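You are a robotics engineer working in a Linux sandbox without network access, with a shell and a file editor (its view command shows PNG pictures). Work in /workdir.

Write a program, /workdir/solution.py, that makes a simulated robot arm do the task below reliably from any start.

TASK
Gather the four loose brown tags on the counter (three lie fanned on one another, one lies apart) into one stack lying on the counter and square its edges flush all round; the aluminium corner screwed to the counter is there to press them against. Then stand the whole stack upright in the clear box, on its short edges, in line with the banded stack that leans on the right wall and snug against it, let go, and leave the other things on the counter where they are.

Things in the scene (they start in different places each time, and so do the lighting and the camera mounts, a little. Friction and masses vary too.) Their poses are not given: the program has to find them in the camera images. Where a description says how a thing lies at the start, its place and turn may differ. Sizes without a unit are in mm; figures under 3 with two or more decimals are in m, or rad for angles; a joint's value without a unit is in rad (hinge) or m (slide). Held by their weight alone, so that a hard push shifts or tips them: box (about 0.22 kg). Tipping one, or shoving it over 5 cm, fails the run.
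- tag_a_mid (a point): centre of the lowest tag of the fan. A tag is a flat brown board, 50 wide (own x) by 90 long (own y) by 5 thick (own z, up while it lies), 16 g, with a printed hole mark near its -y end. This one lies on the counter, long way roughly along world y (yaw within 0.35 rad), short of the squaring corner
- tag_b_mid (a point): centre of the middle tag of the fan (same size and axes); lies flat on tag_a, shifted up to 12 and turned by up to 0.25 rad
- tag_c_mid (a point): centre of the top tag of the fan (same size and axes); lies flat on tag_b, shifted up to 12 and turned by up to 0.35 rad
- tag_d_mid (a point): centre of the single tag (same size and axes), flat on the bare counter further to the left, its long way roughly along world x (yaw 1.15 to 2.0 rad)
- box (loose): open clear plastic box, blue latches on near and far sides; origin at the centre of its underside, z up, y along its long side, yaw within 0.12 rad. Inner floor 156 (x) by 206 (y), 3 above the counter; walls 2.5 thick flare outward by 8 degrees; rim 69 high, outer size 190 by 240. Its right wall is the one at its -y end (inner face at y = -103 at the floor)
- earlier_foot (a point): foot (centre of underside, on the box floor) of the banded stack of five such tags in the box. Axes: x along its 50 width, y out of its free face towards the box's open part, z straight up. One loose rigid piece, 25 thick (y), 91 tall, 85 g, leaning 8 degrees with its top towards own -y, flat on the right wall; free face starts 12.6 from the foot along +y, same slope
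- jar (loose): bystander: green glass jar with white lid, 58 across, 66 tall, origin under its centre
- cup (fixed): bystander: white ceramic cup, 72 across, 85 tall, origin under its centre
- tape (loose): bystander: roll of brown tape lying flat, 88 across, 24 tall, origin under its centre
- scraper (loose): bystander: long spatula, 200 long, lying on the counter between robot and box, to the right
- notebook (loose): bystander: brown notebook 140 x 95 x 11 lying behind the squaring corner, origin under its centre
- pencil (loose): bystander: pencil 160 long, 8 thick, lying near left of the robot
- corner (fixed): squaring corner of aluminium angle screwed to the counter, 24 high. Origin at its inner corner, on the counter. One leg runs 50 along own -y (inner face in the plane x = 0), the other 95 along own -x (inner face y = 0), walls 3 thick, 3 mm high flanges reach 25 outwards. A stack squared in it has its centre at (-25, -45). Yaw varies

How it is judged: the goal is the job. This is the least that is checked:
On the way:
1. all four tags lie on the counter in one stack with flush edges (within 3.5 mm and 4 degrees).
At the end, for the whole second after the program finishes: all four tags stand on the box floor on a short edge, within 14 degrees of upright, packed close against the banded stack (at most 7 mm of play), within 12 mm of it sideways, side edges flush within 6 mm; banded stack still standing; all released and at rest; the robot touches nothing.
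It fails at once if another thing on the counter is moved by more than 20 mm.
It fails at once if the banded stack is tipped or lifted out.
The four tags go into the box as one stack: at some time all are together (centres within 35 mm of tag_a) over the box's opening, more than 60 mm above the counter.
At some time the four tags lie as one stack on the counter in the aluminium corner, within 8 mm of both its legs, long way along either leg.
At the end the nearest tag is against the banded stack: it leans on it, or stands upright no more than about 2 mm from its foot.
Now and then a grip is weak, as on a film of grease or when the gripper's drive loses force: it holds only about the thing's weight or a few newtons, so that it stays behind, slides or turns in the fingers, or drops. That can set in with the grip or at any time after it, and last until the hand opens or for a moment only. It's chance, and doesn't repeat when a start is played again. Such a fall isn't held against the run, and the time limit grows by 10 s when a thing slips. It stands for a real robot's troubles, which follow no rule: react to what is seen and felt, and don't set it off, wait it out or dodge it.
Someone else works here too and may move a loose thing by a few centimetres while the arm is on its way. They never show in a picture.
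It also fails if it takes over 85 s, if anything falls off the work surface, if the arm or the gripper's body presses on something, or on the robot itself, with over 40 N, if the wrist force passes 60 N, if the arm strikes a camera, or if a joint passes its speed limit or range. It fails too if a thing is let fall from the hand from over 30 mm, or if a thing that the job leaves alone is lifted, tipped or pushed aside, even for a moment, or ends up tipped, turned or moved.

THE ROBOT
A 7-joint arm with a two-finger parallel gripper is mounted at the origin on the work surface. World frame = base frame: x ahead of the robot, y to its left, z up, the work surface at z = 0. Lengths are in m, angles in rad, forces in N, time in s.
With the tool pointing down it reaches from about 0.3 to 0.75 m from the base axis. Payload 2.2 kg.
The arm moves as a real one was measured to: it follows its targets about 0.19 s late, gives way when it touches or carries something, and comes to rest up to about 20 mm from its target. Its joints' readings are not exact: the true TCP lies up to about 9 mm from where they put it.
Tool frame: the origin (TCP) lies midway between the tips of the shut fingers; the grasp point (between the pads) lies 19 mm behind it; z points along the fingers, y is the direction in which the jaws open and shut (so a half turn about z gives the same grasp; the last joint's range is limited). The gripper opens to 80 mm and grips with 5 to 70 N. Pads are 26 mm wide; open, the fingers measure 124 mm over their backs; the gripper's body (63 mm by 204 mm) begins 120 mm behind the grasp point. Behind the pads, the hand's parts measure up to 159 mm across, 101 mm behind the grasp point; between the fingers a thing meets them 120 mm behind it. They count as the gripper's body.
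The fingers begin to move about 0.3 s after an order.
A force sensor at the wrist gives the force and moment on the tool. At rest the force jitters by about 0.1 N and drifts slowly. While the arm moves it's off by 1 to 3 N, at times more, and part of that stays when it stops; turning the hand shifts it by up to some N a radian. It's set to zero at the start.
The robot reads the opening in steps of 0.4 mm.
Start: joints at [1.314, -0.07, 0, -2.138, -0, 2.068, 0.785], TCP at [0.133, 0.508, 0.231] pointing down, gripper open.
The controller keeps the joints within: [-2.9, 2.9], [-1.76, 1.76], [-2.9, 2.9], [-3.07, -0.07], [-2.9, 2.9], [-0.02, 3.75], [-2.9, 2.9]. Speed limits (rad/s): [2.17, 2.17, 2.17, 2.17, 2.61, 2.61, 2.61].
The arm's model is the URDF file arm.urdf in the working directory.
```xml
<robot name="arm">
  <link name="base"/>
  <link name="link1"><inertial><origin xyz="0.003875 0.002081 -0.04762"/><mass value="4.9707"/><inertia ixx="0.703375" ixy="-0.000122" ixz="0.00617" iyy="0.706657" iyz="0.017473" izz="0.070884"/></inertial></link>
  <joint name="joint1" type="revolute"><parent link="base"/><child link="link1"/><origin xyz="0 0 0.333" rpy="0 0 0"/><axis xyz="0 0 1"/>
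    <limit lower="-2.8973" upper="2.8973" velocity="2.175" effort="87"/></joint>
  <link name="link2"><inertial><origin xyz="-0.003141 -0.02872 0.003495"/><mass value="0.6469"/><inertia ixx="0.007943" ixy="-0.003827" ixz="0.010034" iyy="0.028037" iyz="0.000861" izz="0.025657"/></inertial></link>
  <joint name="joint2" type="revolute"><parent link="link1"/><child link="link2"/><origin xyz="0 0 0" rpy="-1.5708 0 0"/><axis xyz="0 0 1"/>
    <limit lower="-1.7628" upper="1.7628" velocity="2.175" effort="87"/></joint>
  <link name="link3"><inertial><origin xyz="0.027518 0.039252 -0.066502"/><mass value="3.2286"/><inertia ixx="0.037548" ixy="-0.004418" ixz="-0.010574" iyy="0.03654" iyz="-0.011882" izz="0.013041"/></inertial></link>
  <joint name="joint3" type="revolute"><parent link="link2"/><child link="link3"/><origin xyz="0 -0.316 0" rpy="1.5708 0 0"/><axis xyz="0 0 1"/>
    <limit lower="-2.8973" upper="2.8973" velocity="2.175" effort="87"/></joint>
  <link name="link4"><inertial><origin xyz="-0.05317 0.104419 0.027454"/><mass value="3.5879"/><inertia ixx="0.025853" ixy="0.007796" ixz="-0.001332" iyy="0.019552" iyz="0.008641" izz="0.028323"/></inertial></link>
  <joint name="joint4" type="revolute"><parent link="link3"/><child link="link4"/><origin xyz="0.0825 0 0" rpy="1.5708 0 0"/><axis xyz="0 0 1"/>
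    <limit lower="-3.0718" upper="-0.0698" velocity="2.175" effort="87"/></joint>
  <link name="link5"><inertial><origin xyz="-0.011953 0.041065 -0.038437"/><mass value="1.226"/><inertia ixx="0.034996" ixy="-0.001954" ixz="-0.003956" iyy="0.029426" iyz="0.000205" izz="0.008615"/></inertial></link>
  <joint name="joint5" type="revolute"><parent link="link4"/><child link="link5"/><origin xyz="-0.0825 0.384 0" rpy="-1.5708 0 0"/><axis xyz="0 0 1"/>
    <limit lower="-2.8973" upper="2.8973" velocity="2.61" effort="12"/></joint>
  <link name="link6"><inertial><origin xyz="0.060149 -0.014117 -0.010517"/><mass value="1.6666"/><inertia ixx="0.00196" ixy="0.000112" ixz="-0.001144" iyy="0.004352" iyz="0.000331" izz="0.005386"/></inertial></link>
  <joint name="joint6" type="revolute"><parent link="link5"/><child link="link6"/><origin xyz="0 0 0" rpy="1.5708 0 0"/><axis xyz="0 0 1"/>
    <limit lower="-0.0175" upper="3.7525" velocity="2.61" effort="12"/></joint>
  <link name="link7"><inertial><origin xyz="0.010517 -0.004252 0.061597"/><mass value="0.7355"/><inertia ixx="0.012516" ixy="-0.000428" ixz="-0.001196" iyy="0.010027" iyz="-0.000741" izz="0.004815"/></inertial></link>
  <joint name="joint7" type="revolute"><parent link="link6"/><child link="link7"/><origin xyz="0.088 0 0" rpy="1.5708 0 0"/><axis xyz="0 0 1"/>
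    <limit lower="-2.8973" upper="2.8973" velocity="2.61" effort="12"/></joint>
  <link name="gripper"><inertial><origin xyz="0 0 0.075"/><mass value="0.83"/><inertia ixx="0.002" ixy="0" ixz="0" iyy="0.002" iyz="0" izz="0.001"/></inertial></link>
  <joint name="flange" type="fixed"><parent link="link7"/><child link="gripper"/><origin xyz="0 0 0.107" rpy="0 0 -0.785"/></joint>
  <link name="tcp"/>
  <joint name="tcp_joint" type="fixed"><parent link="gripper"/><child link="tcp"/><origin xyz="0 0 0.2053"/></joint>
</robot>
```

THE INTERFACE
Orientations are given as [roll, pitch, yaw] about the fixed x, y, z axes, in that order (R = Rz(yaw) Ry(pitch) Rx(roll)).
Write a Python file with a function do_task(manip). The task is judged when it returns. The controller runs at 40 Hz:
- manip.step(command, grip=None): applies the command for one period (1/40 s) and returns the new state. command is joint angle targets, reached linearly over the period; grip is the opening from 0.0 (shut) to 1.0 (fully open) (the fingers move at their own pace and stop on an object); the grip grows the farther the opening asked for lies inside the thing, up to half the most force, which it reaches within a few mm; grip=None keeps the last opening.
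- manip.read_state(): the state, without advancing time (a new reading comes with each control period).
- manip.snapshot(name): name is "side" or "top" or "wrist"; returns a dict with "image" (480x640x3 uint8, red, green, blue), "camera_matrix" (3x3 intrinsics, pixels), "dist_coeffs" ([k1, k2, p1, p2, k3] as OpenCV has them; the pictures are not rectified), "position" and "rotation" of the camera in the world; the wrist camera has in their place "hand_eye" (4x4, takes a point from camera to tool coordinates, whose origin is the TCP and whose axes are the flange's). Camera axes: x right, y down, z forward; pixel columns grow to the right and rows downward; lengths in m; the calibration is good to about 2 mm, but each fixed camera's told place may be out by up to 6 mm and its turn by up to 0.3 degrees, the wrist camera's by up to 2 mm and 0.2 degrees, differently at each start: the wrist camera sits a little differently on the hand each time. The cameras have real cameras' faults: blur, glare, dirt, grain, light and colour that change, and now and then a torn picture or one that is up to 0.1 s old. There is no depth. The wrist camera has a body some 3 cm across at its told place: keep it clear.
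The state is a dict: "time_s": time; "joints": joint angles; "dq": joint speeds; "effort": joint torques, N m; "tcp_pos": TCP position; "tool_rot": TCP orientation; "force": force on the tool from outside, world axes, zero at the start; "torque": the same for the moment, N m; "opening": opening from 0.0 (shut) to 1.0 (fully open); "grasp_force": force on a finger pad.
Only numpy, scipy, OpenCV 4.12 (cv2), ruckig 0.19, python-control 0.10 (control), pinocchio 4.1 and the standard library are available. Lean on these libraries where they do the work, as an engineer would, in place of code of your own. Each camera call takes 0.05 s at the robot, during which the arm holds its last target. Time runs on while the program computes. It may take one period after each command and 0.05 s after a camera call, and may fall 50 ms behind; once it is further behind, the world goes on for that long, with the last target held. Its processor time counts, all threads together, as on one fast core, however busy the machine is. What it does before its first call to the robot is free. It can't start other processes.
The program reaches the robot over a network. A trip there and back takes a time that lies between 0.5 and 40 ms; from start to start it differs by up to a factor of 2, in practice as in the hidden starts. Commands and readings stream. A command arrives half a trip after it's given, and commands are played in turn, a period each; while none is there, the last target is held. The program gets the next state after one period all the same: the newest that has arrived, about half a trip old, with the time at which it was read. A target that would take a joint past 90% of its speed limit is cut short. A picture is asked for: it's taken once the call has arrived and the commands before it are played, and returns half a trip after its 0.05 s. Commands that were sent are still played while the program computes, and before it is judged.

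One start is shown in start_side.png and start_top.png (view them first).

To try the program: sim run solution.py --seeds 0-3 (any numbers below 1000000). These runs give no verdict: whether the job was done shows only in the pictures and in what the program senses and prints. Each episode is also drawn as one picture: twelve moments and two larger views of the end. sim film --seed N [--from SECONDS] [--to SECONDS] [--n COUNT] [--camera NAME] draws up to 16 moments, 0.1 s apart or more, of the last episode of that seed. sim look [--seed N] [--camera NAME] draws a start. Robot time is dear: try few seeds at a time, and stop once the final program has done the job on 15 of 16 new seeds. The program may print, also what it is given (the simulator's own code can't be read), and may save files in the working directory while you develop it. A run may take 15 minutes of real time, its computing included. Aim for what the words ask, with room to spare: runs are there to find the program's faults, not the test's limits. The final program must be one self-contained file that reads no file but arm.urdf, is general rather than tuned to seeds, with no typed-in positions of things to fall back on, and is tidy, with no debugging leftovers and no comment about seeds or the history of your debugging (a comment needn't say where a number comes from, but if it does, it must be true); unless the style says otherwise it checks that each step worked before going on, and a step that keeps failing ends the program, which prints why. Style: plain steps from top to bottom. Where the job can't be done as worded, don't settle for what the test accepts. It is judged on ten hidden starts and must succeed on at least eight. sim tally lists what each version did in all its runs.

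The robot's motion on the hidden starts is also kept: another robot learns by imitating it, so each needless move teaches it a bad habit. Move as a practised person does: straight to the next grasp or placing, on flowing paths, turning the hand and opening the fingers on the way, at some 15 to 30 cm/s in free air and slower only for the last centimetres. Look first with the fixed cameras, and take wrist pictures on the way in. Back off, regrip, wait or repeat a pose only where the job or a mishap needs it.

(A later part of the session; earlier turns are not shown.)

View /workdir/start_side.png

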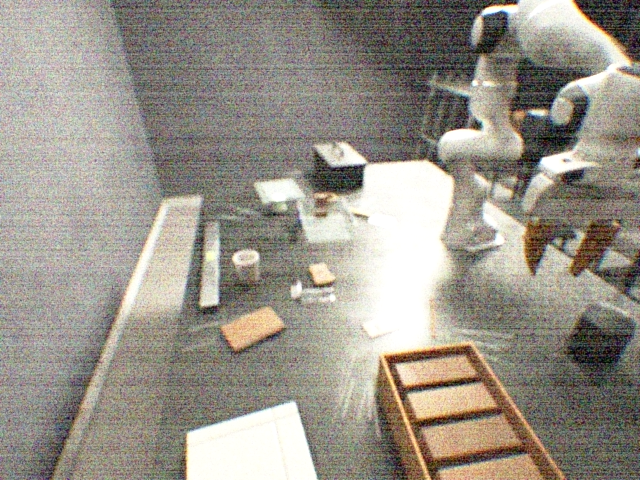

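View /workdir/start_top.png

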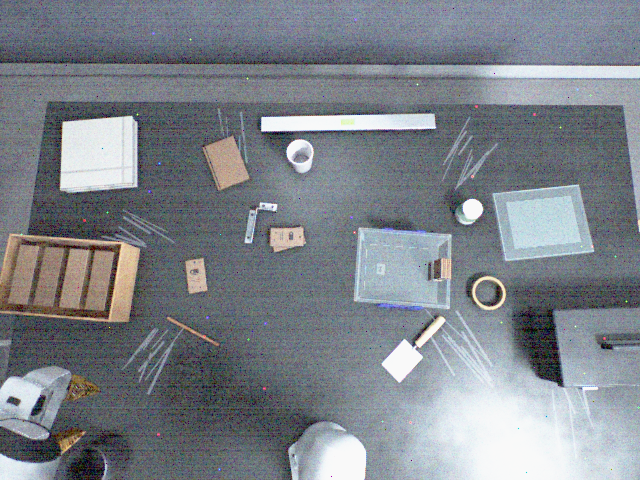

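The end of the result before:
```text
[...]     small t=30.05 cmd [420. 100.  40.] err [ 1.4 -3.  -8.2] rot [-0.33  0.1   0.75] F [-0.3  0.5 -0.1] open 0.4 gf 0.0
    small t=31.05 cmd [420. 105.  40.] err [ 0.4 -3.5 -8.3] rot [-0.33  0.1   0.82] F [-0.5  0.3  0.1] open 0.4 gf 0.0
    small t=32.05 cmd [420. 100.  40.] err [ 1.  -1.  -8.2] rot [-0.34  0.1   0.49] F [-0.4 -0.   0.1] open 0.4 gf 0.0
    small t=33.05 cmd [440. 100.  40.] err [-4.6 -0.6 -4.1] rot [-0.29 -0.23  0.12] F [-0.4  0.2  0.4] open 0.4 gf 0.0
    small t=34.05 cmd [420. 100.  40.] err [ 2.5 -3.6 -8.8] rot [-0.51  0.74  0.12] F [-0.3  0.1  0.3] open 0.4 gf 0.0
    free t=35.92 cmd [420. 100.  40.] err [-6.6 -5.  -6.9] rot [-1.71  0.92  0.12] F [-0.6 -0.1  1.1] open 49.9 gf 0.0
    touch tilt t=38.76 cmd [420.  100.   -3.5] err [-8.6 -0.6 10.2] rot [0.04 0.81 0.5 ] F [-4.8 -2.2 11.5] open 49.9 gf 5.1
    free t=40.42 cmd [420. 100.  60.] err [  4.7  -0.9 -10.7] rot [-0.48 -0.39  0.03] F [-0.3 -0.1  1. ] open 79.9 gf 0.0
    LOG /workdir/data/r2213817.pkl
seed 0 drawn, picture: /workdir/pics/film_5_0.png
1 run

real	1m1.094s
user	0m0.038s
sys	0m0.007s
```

```bash
cd /workdir; cat > dev/sheet.py <<'E'
import sys,pickle,numpy as np,cv2
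log,pics,dbg=pickle.load(open(sys.argv[1],'rb'))
idx=[int(i) for i in sys.argv[2].split(',')] if len(sys.argv)>2 else range(len(pics))
ims=[]
for i in idx:
    n,d,a,b,k=pics[i]; im=d['image'].copy(); cv2.putText(im,'%d %s %.1f'%(i,n,a['time_s']),(5,20),0,.6,(255,255,0),2); ims.append(im)
while len(ims)%3: ims.append(ims[0]*0)
cv2.imwrite('/workdir/pics/s.png',np.vstack([np.hstack(ims[i:i+3]) for i in range(0,len(ims),3)])[...,::-1])
E
python3 dev/sheet.py data/r2213817.pkl 1,2,3,4,5,7,8,9,11,13,15,17
cat > dev/ident.py <<'E'
import sys,pickle,numpy as np
exec(open('dev/base.py').read())
import matplotlib; matplotlib.use('Agg'); import matplotlib.pyplot as plt
log,pics,dbg=pickle.load(open(sys.argv[1],'rb'))
t=np.array([l[2]['time_s'] for l in log]);c=np.array([l[0] for l in log]);q=np.array([l[2]['joints'] for l in log]);dq=np.array([l[2]['dq'] for l in log]);ef=np.array([l[2]['effort'] for l in log])
g=np.array([pin.computeGeneralizedGravity(M,D,x).copy() for x in q])
f,ax=plt.subplots(7,2,figsize=(20,14))
for j in range(7):
    ax[j,0].plot(t,c[:,j]-q[:,j]-0.19*dq[:,j]); ax[j,0].plot(t,np.clip(dq[:,j]*.1,-.02,.02)); ax[j,0].grid();ax[j,1].plot(t,ef[:,j]-g[:,j]);ax[j,1].grid()
plt.tight_layout();plt.savefig('pics/p.png')
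E
python3 dev/ident.py data/r2213817.pkl
```

View /workdir/pics/s.png

View /workdir/pics/p.png

View /workdir/pics/film_5_0.png

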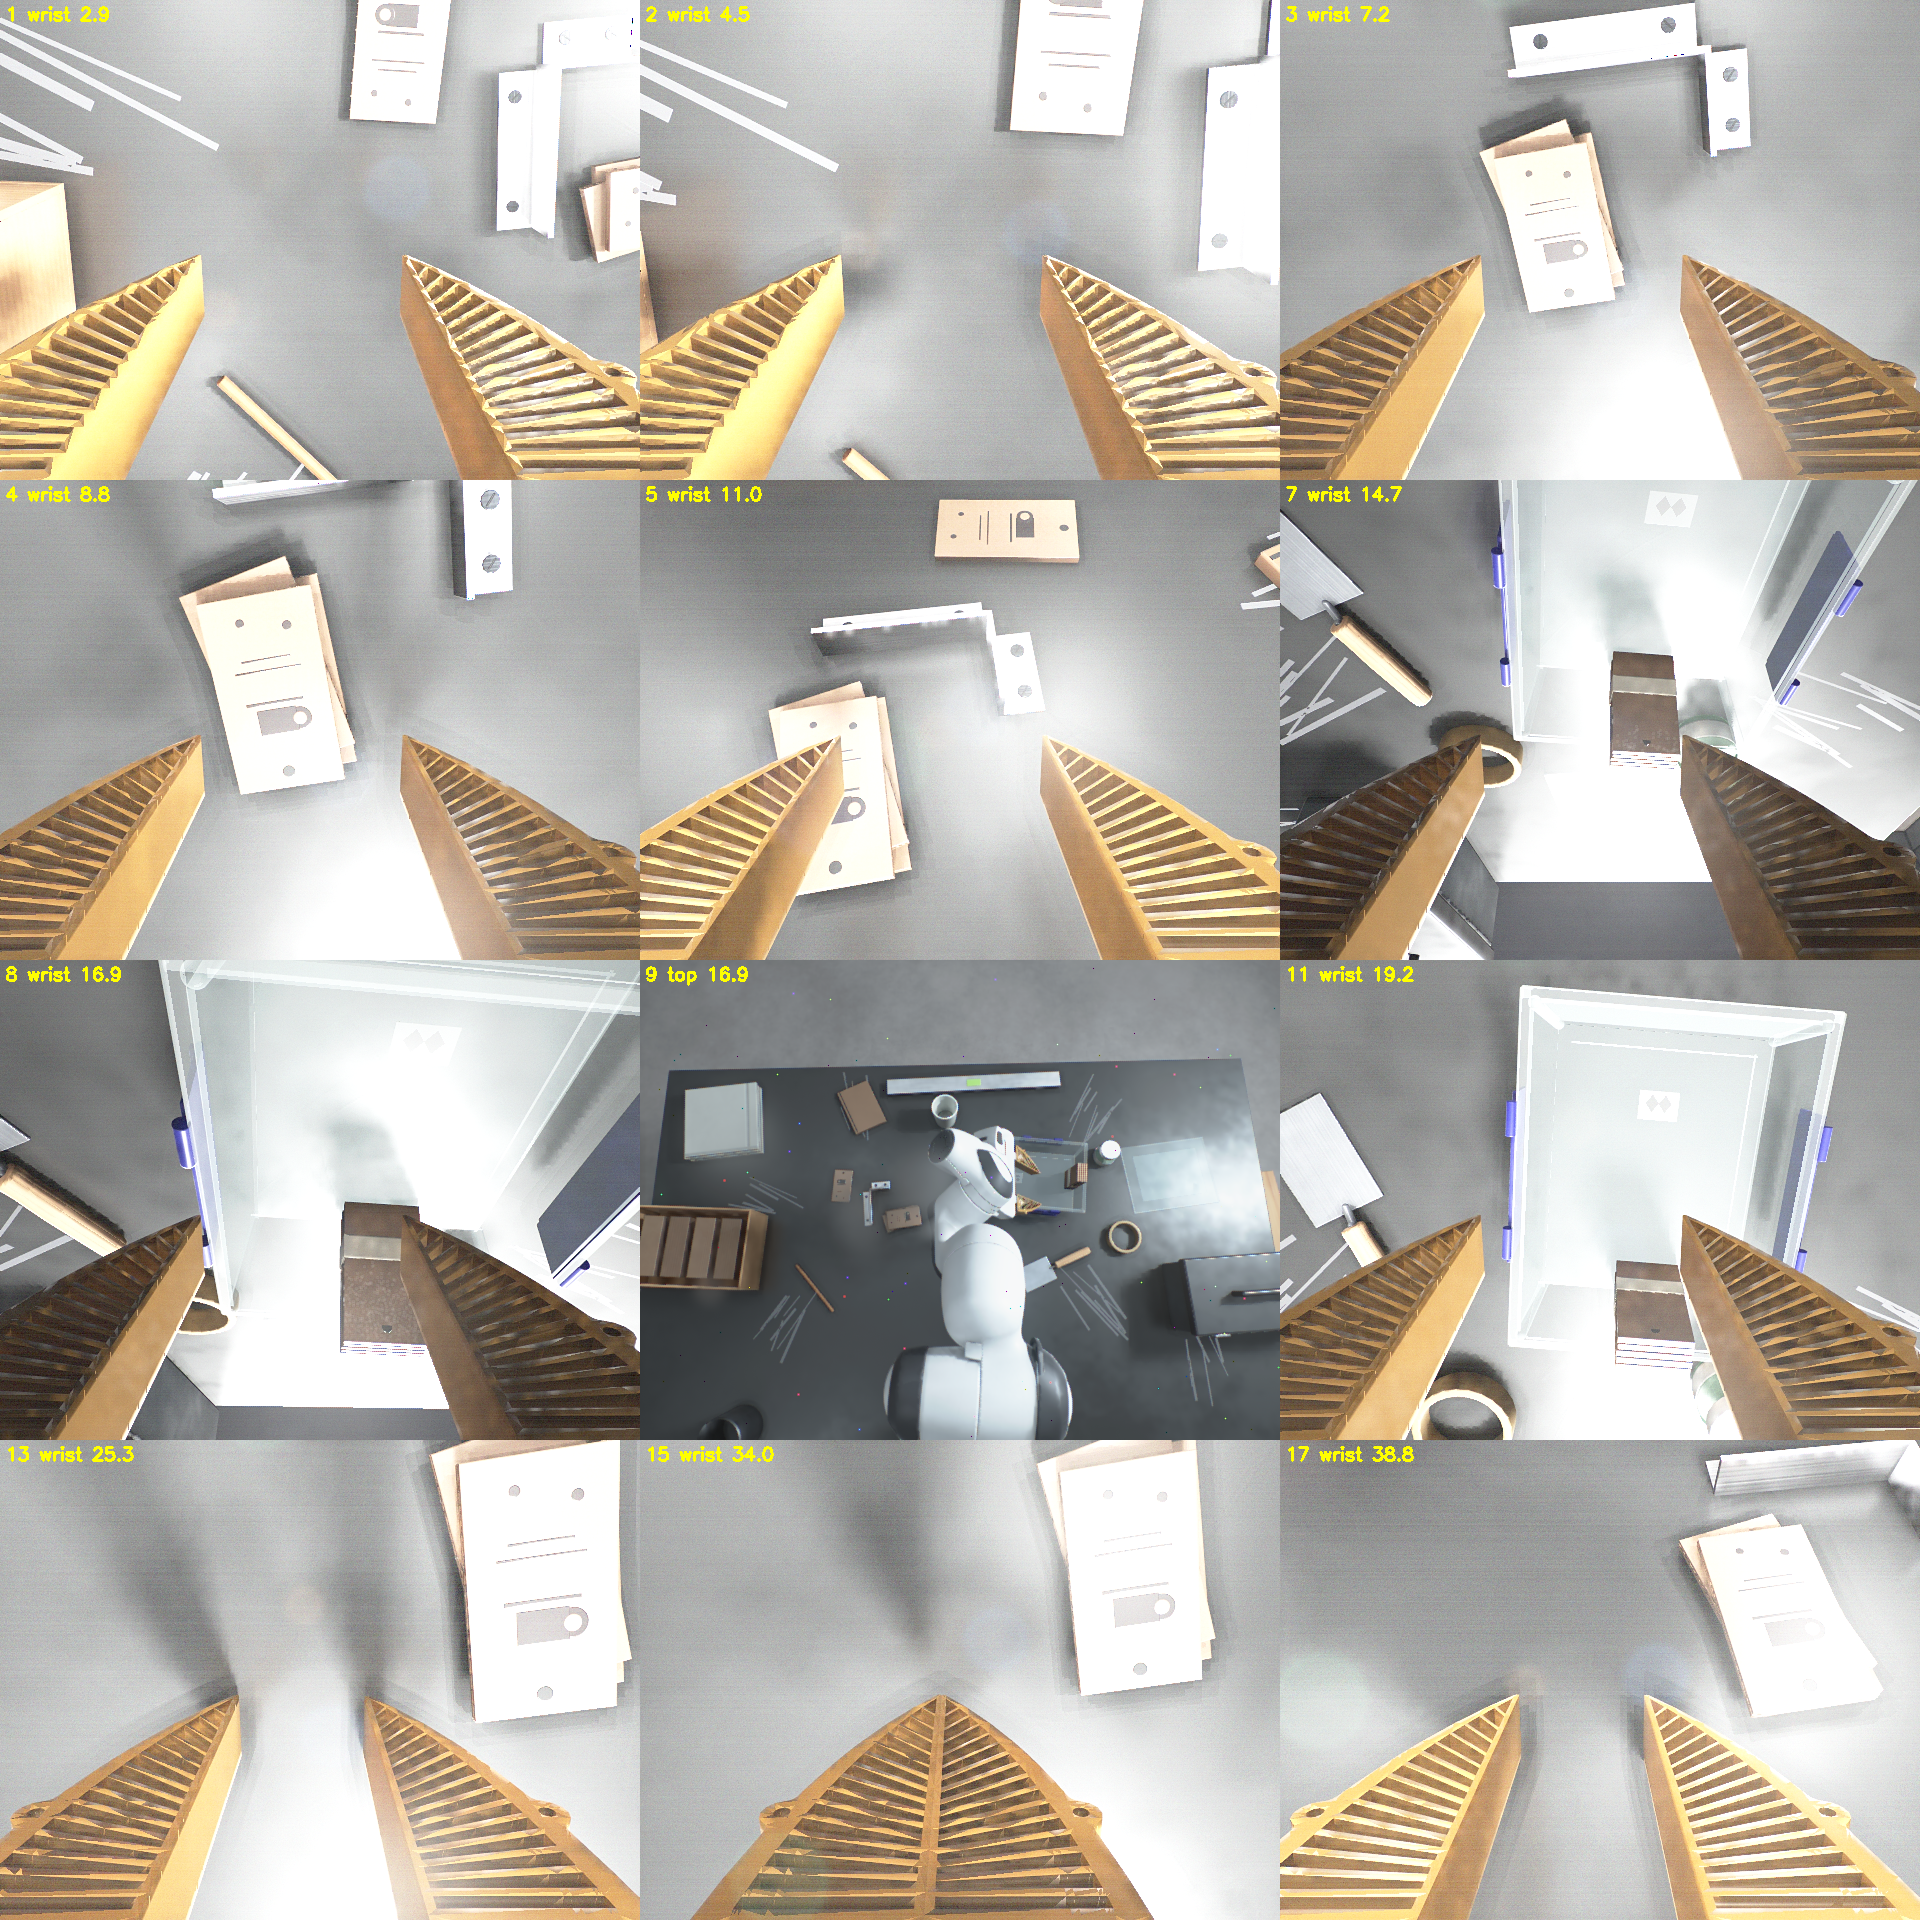

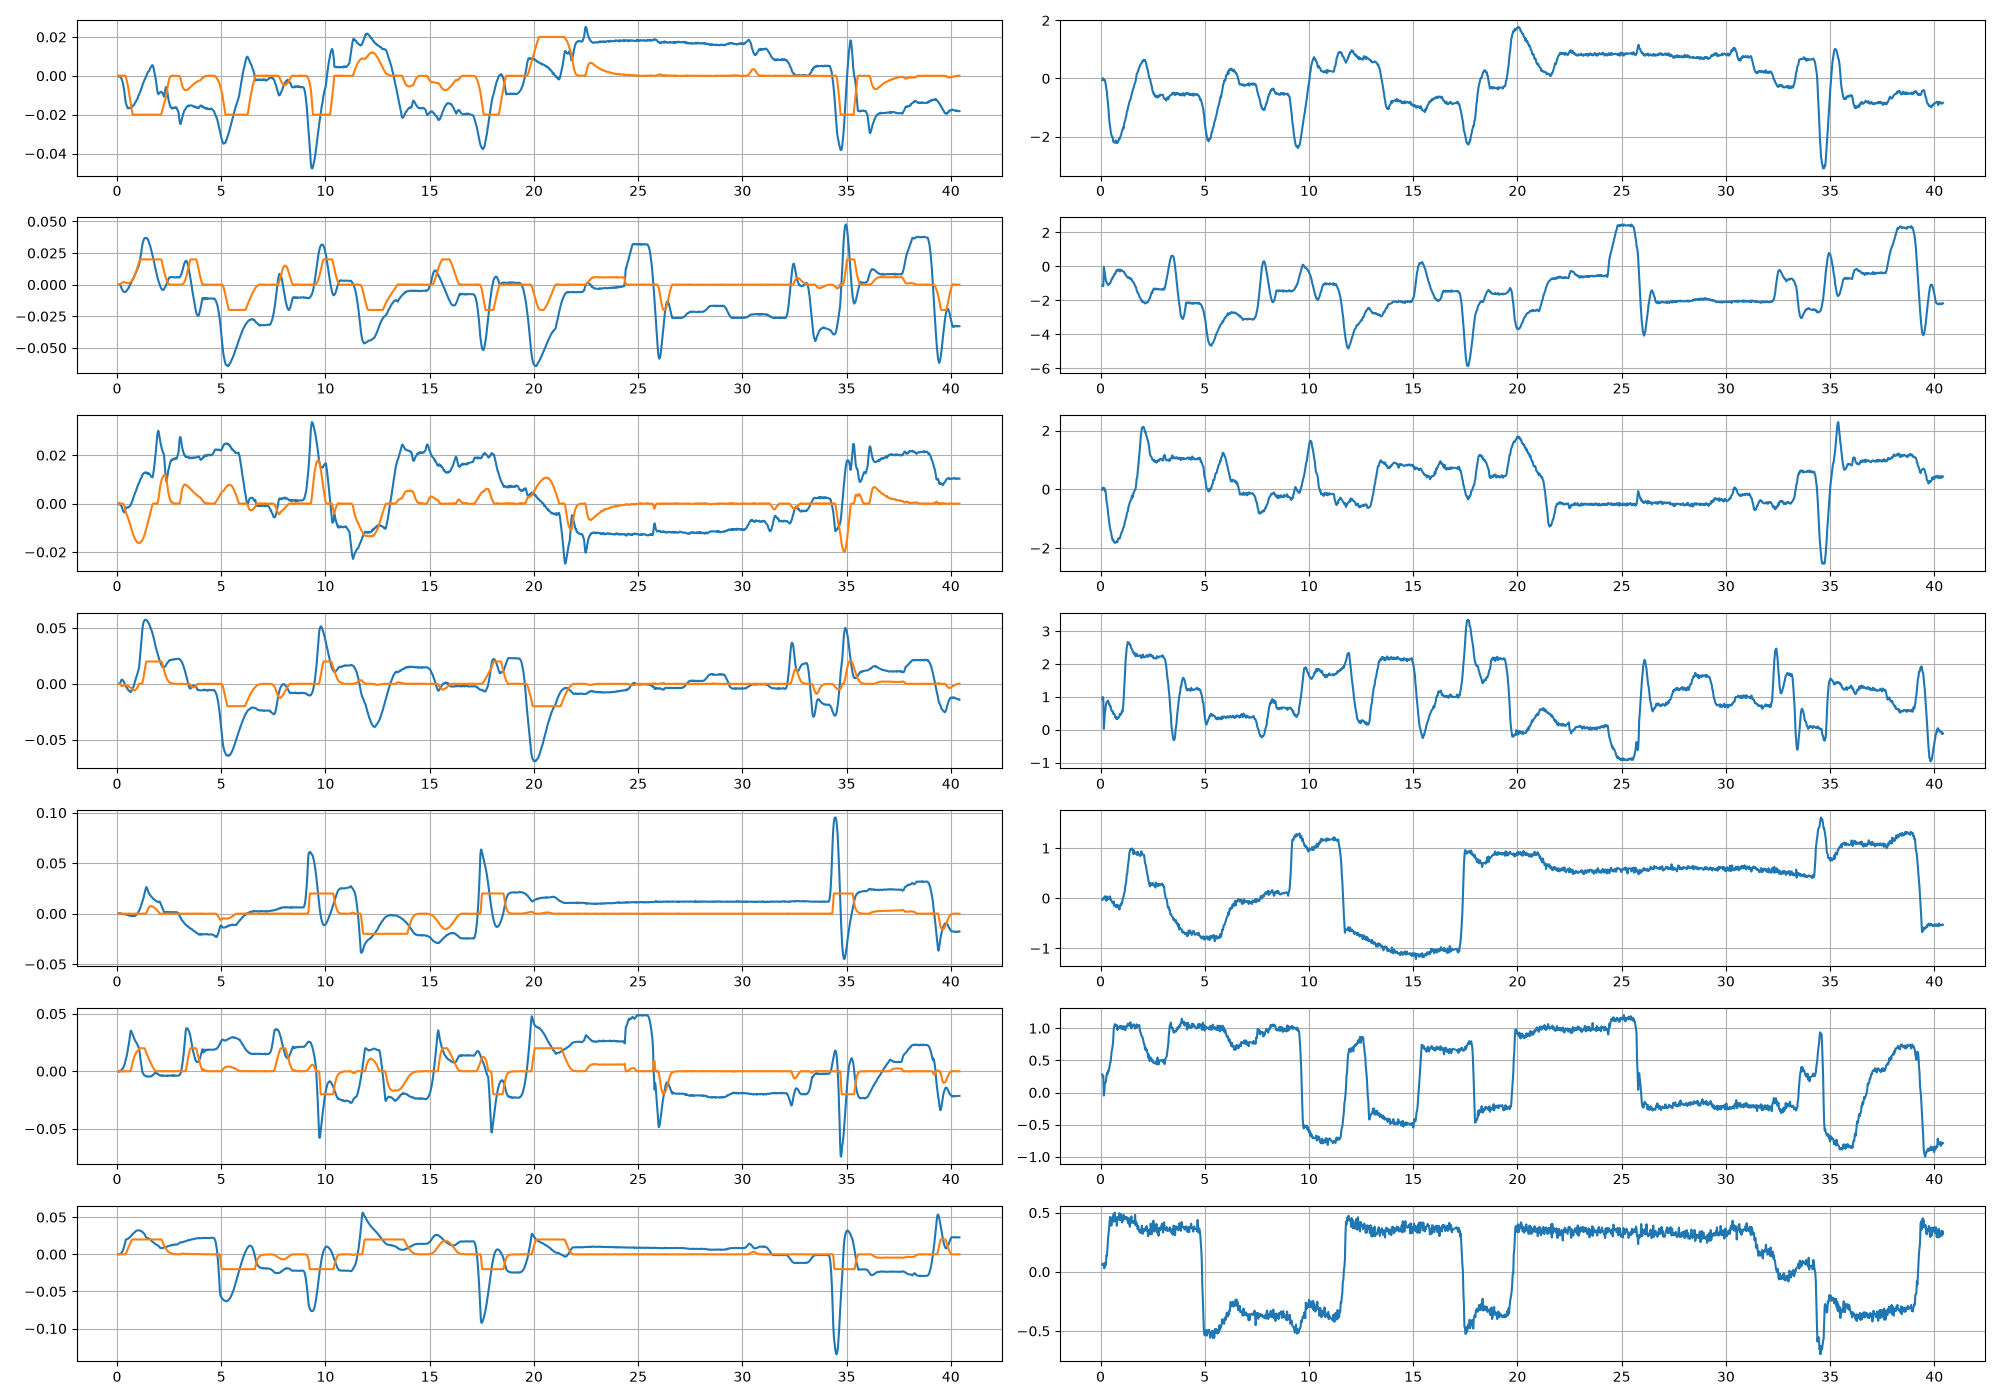

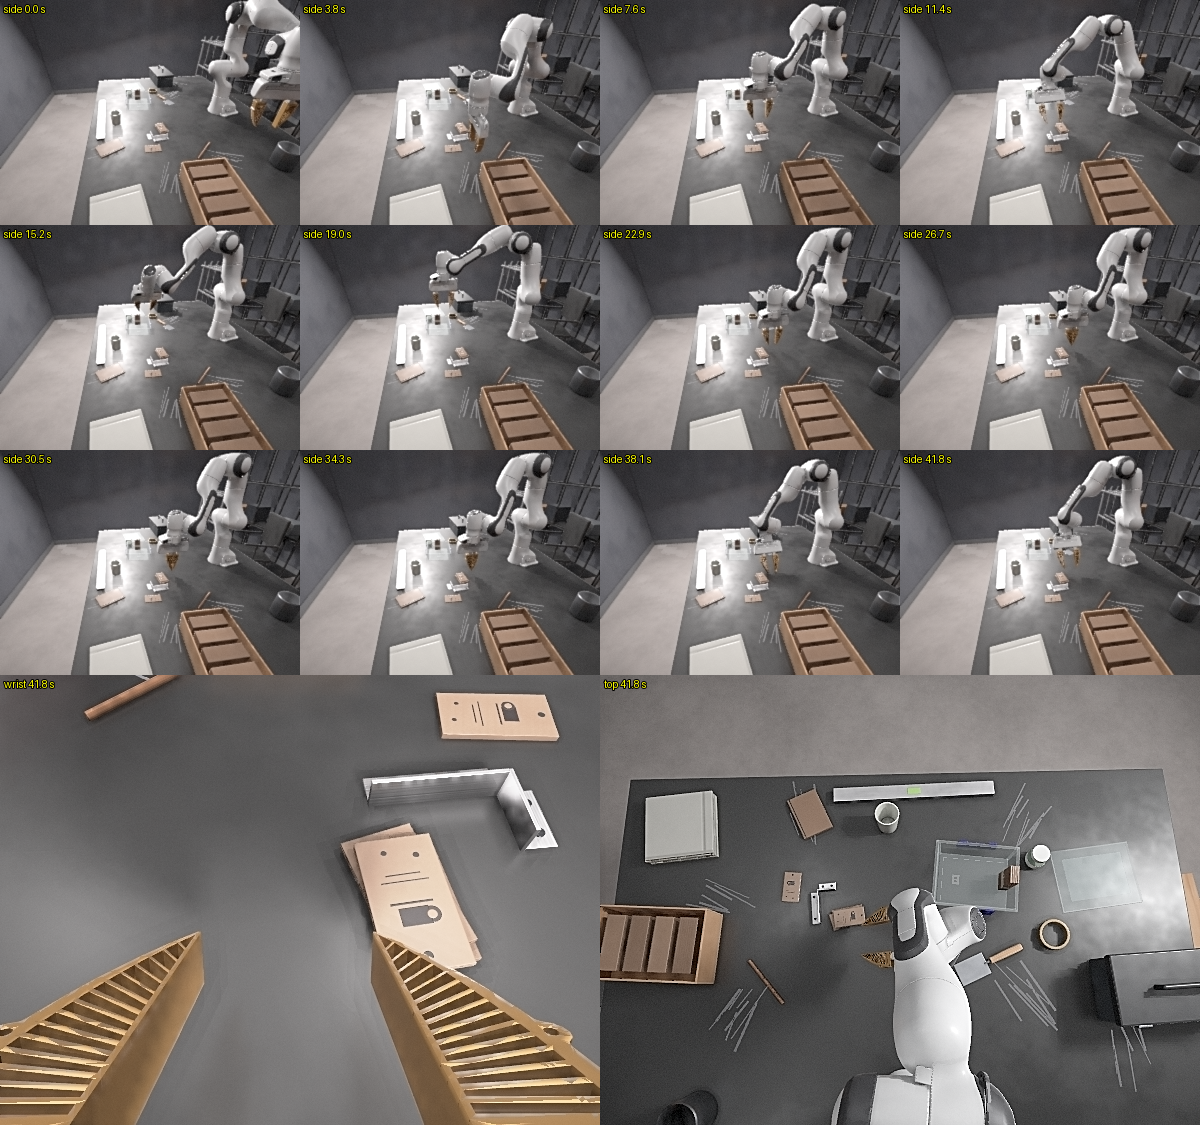

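```bash
cd /workdir; cat > dev/ident2.py <<'E'
import sys,pickle,numpy as np
exec(open('dev/base.py').read())
np.set_printoptions(precision=3,suppress=True,linewidth=170)
from scipy.signal import savgol_filter
log,pics,dbg=pickle.load(open(sys.argv[1],'rb'))
t=np.array([l[2]['time_s'] for l in log]);c=np.array([l[0] for l in log]);q=np.array([l[2]['joints'] for l in log]);dq=np.array([l[2]['dq'] for l in log]);ef=np.array([l[2]['effort'] for l in log]);F=np.array([l[2]['force'] for l in log])
print(np.diff(t)[:20],t[:3])
g=np.array([pin.computeGeneralizedGravity(M,D,x).copy() for x in q])
ok=np.ones(len(t),bool); ok[:20]=0
for back in [0,0.0983]:
  Js=[]
  for x in q:
    J=jac(x); z=fk(x)[1][:,2]; J[:3]+=pin.skew(back*z)@J[3:]; Js.append(J)
  for d in [0,0.5,1,1.5,2,2.5,3]:
    k=np.arange(len(t)); cd=np.array([np.interp(k-d,k,c[:,j]) for j in range(7)]).T
    A_=[];b=[]
    for i in np.where(ok)[0]:
        J=Js[i]; e=cd[i]-q[i]; v=dq[i]
        mass=J[2][:,None]
        A_.append(np.c_[np.diag(e),J[:3].T@J[:3]@e,J[3:].T@J[3:]@e,-np.diag(v),-J[:3].T@J[:3]@v,-J[3:].T@J[3:]@v,mass,np.eye(7)]); b.append(ef[i]-g[i])
    A_=np.vstack(A_);b=np.hstack(b); x=np.linalg.lstsq(A_,b,rcond=None)[0]
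    print(back,d,'rms %.3f'%np.std(A_@x-b),x[:9],x[9:18],x[18:])
# plant
ddq=savgol_filter(dq,5,2,deriv=1,delta=.025,axis=0)
tau=np.array([pin.rnea(M,D,a,b,cc).copy() for a,b,cc in zip(q,dq,ddq)])
r=ef-tau
import matplotlib; matplotlib.use('Agg'); import matplotlib.pyplot as plt
f,ax=plt.subplots(2,4,figsize=(20,10));ax=ax.ravel()
for j in range(7):
    m=(np.abs(dq[:,j])>.02)&(np.abs(F[:,2])<3)
    X=np.c_[np.sign(dq[m,j]),dq[m,j],ddq[m,j],np.ones(m.sum())]; x=np.linalg.lstsq(X,r[m,j],rcond=None)[0]; print(j,x,np.std(X@x-r[m,j]))
    ax[j].plot(dq[:,j],r[:,j]-x[2]*ddq[:,j],'.',ms=2);ax[j].set_xlim(-.4,.4)
plt.tight_layout();plt.savefig('pics/p.png')
E
python3 dev/ident2.py data/r2213817.pkl
```

View /workdir/pics/p.png

```text
[0.025 0.025 0.025 0.025 0.025 0.025 0.025 0.025 0.025 0.025 0.025 0.025 0.025 0.025 0.025 0.025 0.025 0.025 0.025 0.025] [0.083 0.108 0.133]
0 0 rms 0.304 [ 37.463  44.91   46.882  12.356  25.311  24.727  11.405 173.102  -7.195] [ 6.347  8.731  7.588  2.971  4.444  4.154  2.029 27.403 -1.866] [ 2.887 -0.08   0.909 -0.115 -0.642  0.14   0.072  0.123]
0 0.5 rms 0.287 [ 37.819  46.467  47.902  12.833  27.602  25.57   12.908 185.999  -7.468] [ 5.99   8.794  7.406  3.134  4.586  4.049  2.194 27.553 -1.828] [ 2.664 -0.091  0.862 -0.128 -0.612  0.126  0.069  0.122]
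0 1 rms 0.272 [ 38.043  47.896  48.797  13.249  29.85   26.295  14.628 199.126  -7.743] [ 5.593  8.795  7.138  3.272  4.665  3.891  2.364 27.471 -1.781] [ 2.429 -0.103  0.81  -0.142 -0.58   0.112  0.065  0.121]
0 1.5 rms 0.262 [ 38.123  49.193  49.498  13.638  31.56   26.818  16.286 210.736  -7.94 ] [ 5.152  8.703  6.751  3.371  4.591  3.66   2.48  26.845 -1.711] [ 2.216 -0.113  0.763 -0.154 -0.551  0.101  0.062  0.12 ]
0 2 rms 0.256 [ 38.079  50.297  50.04   13.959  32.899  27.199  18.002 221.785  -8.131] [ 4.684  8.535  6.277  3.439  4.419  3.383  2.566 25.898 -1.635] [ 2.008 -0.123  0.715 -0.165 -0.522  0.092  0.059  0.119]
0 2.5 rms 0.256 [ 37.944  51.213  50.395  14.25   33.522  27.391  19.402 230.727  -8.237] [ 4.195  8.265  5.708  3.464  4.103  3.051  2.558 24.408 -1.539] [ 1.84  -0.131  0.676 -0.173 -0.5    0.087  0.056  0.118]
0 3 rms 0.262 [ 37.714  51.876  50.576  14.474  33.643  27.446  20.6   238.414  -8.324] [ 3.693  7.914  5.065  3.453  3.707  2.688  2.488 22.587 -1.438] [ 1.692 -0.138  0.642 -0.18  -0.482  0.084  0.053  0.117]
0.0983 0 rms 0.257 [ 35.974  38.05   47.893  14.934  25.381  24.631   9.316 220.994  -0.556] [ 6.517  7.928  8.615  4.056  4.28   3.992  1.666 33.483 -0.439] [ 3.004 -0.044  1.037 -0.056 -0.76   0.125 -0.005  0.101]
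0.0983 0.5 rms 0.230 [ 36.775  39.077  48.943  15.575  27.792  25.409  10.442 240.182  -0.012] [ 6.281  8.017  8.478  4.268  4.426  3.884  1.791 33.975 -0.313] [ 2.691 -0.051  0.962 -0.067 -0.714  0.107 -0.007  0.098]
0.0983 1 rms 0.204 [ 37.495  39.941  49.854  16.101  30.175  26.065  11.707 260.648   0.584] [ 5.999  8.054  8.245  4.443  4.508  3.724  1.917 34.256 -0.189] [ 2.352 -0.06   0.877 -0.079 -0.663  0.088 -0.009  0.094]
0.0983 1.5 rms 0.183 [ 38.028  40.731  50.558  16.528  32.018  26.532  12.9   279.594   1.161] [ 5.651  8.021  7.871  4.559  4.436  3.492  1.996 33.84  -0.082] [ 2.035 -0.068  0.798 -0.089 -0.616  0.073 -0.012  0.091]
0.0983 2 rms 0.167 [ 38.451  41.338  51.091  16.816  33.492  26.863  14.096 298.603   1.719] [ 5.264  7.93   7.394  4.63   4.263  3.214  2.047 33.03   0.01 ] [ 1.714 -0.076  0.717 -0.099 -0.569  0.06  -0.014  0.088]
0.0983 2.5 rms 0.161 [ 38.697  41.861  51.422  17.013  34.24   27.028  15.026 314.711   2.19 ] [ 4.827  7.76   6.798  4.64   3.945  2.882  2.024 31.418  0.075] [ 1.444 -0.084  0.649 -0.108 -0.53   0.052 -0.016  0.085]
0.0983 3 rms 0.166 [ 38.828  42.191  51.57   17.083  34.486  27.071  15.765 329.406   2.577] [ 4.364  7.526  6.111  4.605  3.545  2.518  1.95  29.31   0.117] [ 1.197 -0.091  0.585 -0.116 -0.495  0.046 -0.018  0.083]
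0 [0.764 0.428 0.186 0.011] 0.10638019757012591
1 [ 1.199 -0.02   0.219 -1.939] 0.3095973434923416
2 [0.67  1.006 0.045 0.204] 0.11051590494558346
3 [0.746 0.346 0.054 1.115] 0.28001027730453365
4 [ 0.951 -0.028  0.017  0.07 ] 0.16818308558296652
5 [ 0.645  0.205 -0.017  0.23 ] 0.19409618659043854
6 [0.369 0.019 0.04  0.002] 0.03449415210165656
```

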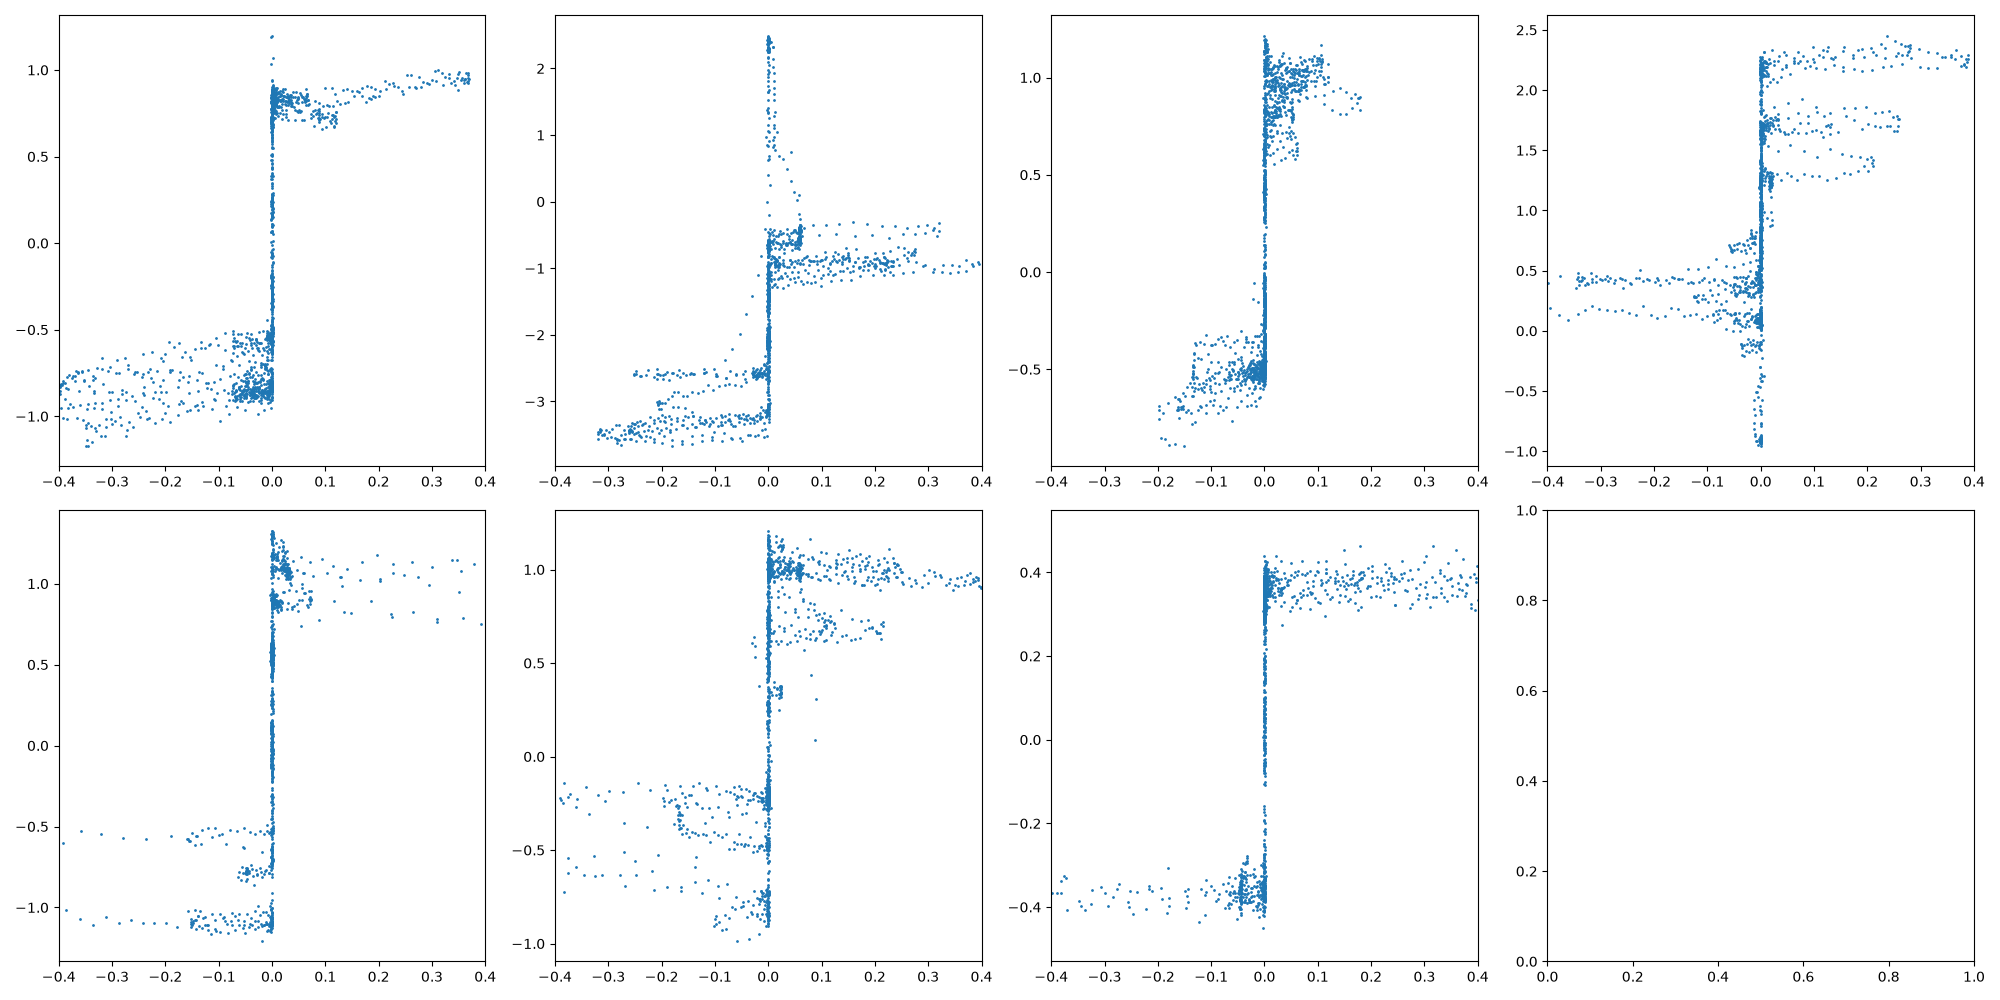

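```bash
cd /workdir; cat > dev/ident3.py <<'E'
import sys,pickle,numpy as np
exec(open('dev/base.py').read())
np.set_printoptions(precision=3,suppress=True,linewidth=170)
from scipy.signal import savgol_filter
log,pics,dbg=pickle.load(open(sys.argv[1],'rb'))
t=np.array([l[2]['time_s'] for l in log]);c=np.array([l[0] for l in log]);q=np.array([l[2]['joints'] for l in log]);dq=np.array([l[2]['dq'] for l in log]);ef=np.array([l[2]['effort'] for l in log]);F=np.array([l[2]['force'] for l in log])
g=np.array([pin.computeGeneralizedGravity(M,D,x).copy() for x in q])
ok=np.ones(len(t),bool); ok[:20]=0
for p in pics: ok[max(0,p[4]-1):p[4]+4]=0
def grav(x):
    J=jac(x);R=fk(x)[1]
    return np.c_[J[2],np.array([J[3:].T@np.cross(R[:,k],[0,0,1]) for k in range(3)]).T]
G=[grav(x) for x in q]
for back in [.15,.2053,.25]:
  Js=[]
  for x in q:
    J=jac(x); z=fk(x)[1][:,2]; J[:3]+=pin.skew(back*z)@J[3:]; Js.append(J)
  for d in [1.5,2,2.5,3]:
    k=np.arange(len(t)); cd=np.array([np.interp(k-d,k,c[:,j]) for j in range(7)]).T
    A_=[];b=[]
    for i in np.where(ok)[0]:
        J=Js[i]; e=cd[i]-q[i]; v=dq[i]
        A_.append(np.c_[np.diag(e),J[:3].T@J[:3]@e,J[3:].T@J[3:]@e,-np.diag(v),-J[:3].T@J[:3]@v,-J[3:].T@J[3:]@v,G[i],np.eye(7)]); b.append(ef[i]-g[i])
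    A_=np.vstack(A_);b=np.hstack(b); x=np.linalg.lstsq(A_,b,rcond=None)[0]
    print(back,d,'rms %.3f'%np.std(A_@x-b),x[:9],x[9:18],x[18:])
E
python3 dev/ident3.py data/r2213817.pkl
```

```text
0.15 1.5 rms 0.145 [ 38.083  35.42   50.419  19.475  31.38   25.918  10.604 307.97    6.559] [ 5.995  7.665  7.987  5.269  4.221  3.405  1.655 36.597  0.892] [ 1.786 -0.04   0.026 -0.142 -0.031  0.724 -0.037 -0.569  0.076 -0.039  0.076]
0.15 2 rms 0.115 [ 38.747  35.553  50.945  19.961  33.328  26.213  11.44  333.484   7.728] [ 5.662  7.618  7.558  5.376  4.114  3.133  1.684 36.194  1.021] [ 1.481 -0.029  0.027 -0.189 -0.038  0.674 -0.045 -0.549  0.055 -0.062  0.071]
0.15 2.5 rms 0.097 [ 39.202  35.665  51.275  20.291  34.555  26.343  12.03  355.869   8.712] [ 5.266  7.51   6.995  5.405  3.852  2.806  1.648 34.829  1.091] [ 1.205 -0.017  0.029 -0.228 -0.044  0.625 -0.052 -0.529  0.037 -0.081  0.067]
0.15 3 rms 0.096 [ 39.535  35.582  51.415  20.431  35.295  26.346  12.407 377.25    9.567] [ 4.834  7.346  6.33   5.377  3.5    2.447  1.566 32.876  1.121] [ 0.931 -0.002  0.03  -0.262 -0.051  0.572 -0.06  -0.506  0.021 -0.099  0.063]
0.2053 1.5 rms 0.134 [ 37.908  30.886  49.332  24.018  30.715  24.662   9.161 319.6    10.73 ] [ 6.259  7.377  7.452  6.137  4.056  3.338  1.446 37.651  1.658] [ 1.291 -0.032  0.003  0.064  0.008  0.454  0.013 -0.342  0.057 -0.001  0.061]
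0.2053 2 rms 0.092 [ 38.754  30.244  49.791  24.813  32.71   24.855   9.662 351.124  12.574] [ 5.977  7.311  7.053  6.266  3.953  3.085  1.446 37.81   1.848] [ 0.89  -0.023  0.004  0.04   0.006  0.366  0.01  -0.297  0.032 -0.023  0.054]
0.2053 2.5 rms 0.054 [ 39.386  29.634  50.063  25.381  33.991  24.897   9.914 379.623  14.175] [ 5.622  7.21   6.518  6.296  3.695  2.777  1.389 36.883  1.955] [ 0.518 -0.012  0.004  0.023  0.003  0.283  0.006 -0.253  0.012 -0.042  0.048]
0.2053 3 rms 0.034 [ 39.912  28.816  50.154  25.707  34.783  24.815   9.92  407.777  15.647] [ 5.228  7.074  5.88   6.257  3.345  2.438  1.289 35.296  2.005] [ 0.14   0.003  0.004  0.011 -0.001  0.192  0.001 -0.207 -0.006 -0.059  0.042]
0.25 1.5 rms 0.160 [ 37.756  28.535  47.473  27.657  30.356  23.623   8.66  311.548  12.248] [ 6.308  7.208  6.433  6.615  4.01   3.337  1.368 36.908  1.953] [ 1.088 -0.027 -0.012  0.193  0.036  0.296  0.048 -0.187  0.047  0.026  0.056]
0.25 2 rms 0.125 [ 38.663  27.348  47.784  28.796  32.442  23.74    9.02  345.236  14.416] [ 6.047  7.109  6.028  6.753  3.921  3.107  1.355 37.438  2.179] [ 0.64  -0.02  -0.013  0.184  0.037  0.185  0.048 -0.123  0.022  0.006  0.047]
0.25 2.5 rms 0.099 [ 39.37   26.223  47.939  29.671  33.814  23.711   9.124 376.054  16.334] [ 5.713  6.994  5.5    6.781  3.676  2.823  1.288 36.839  2.312] [ 0.221 -0.011 -0.015  0.181  0.037  0.078  0.047 -0.062  0.    -0.011  0.04 ]
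0.25 3 rms 0.088 [ 39.992  24.884  47.929  30.288  34.698  23.557   8.964 406.791  18.136] [ 5.343  6.858  4.882  6.73   3.336  2.508  1.179 35.545  2.382] [-0.208  0.002 -0.016  0.184  0.036 -0.036  0.046  0.004 -0.02  -0.027  0.033]
```

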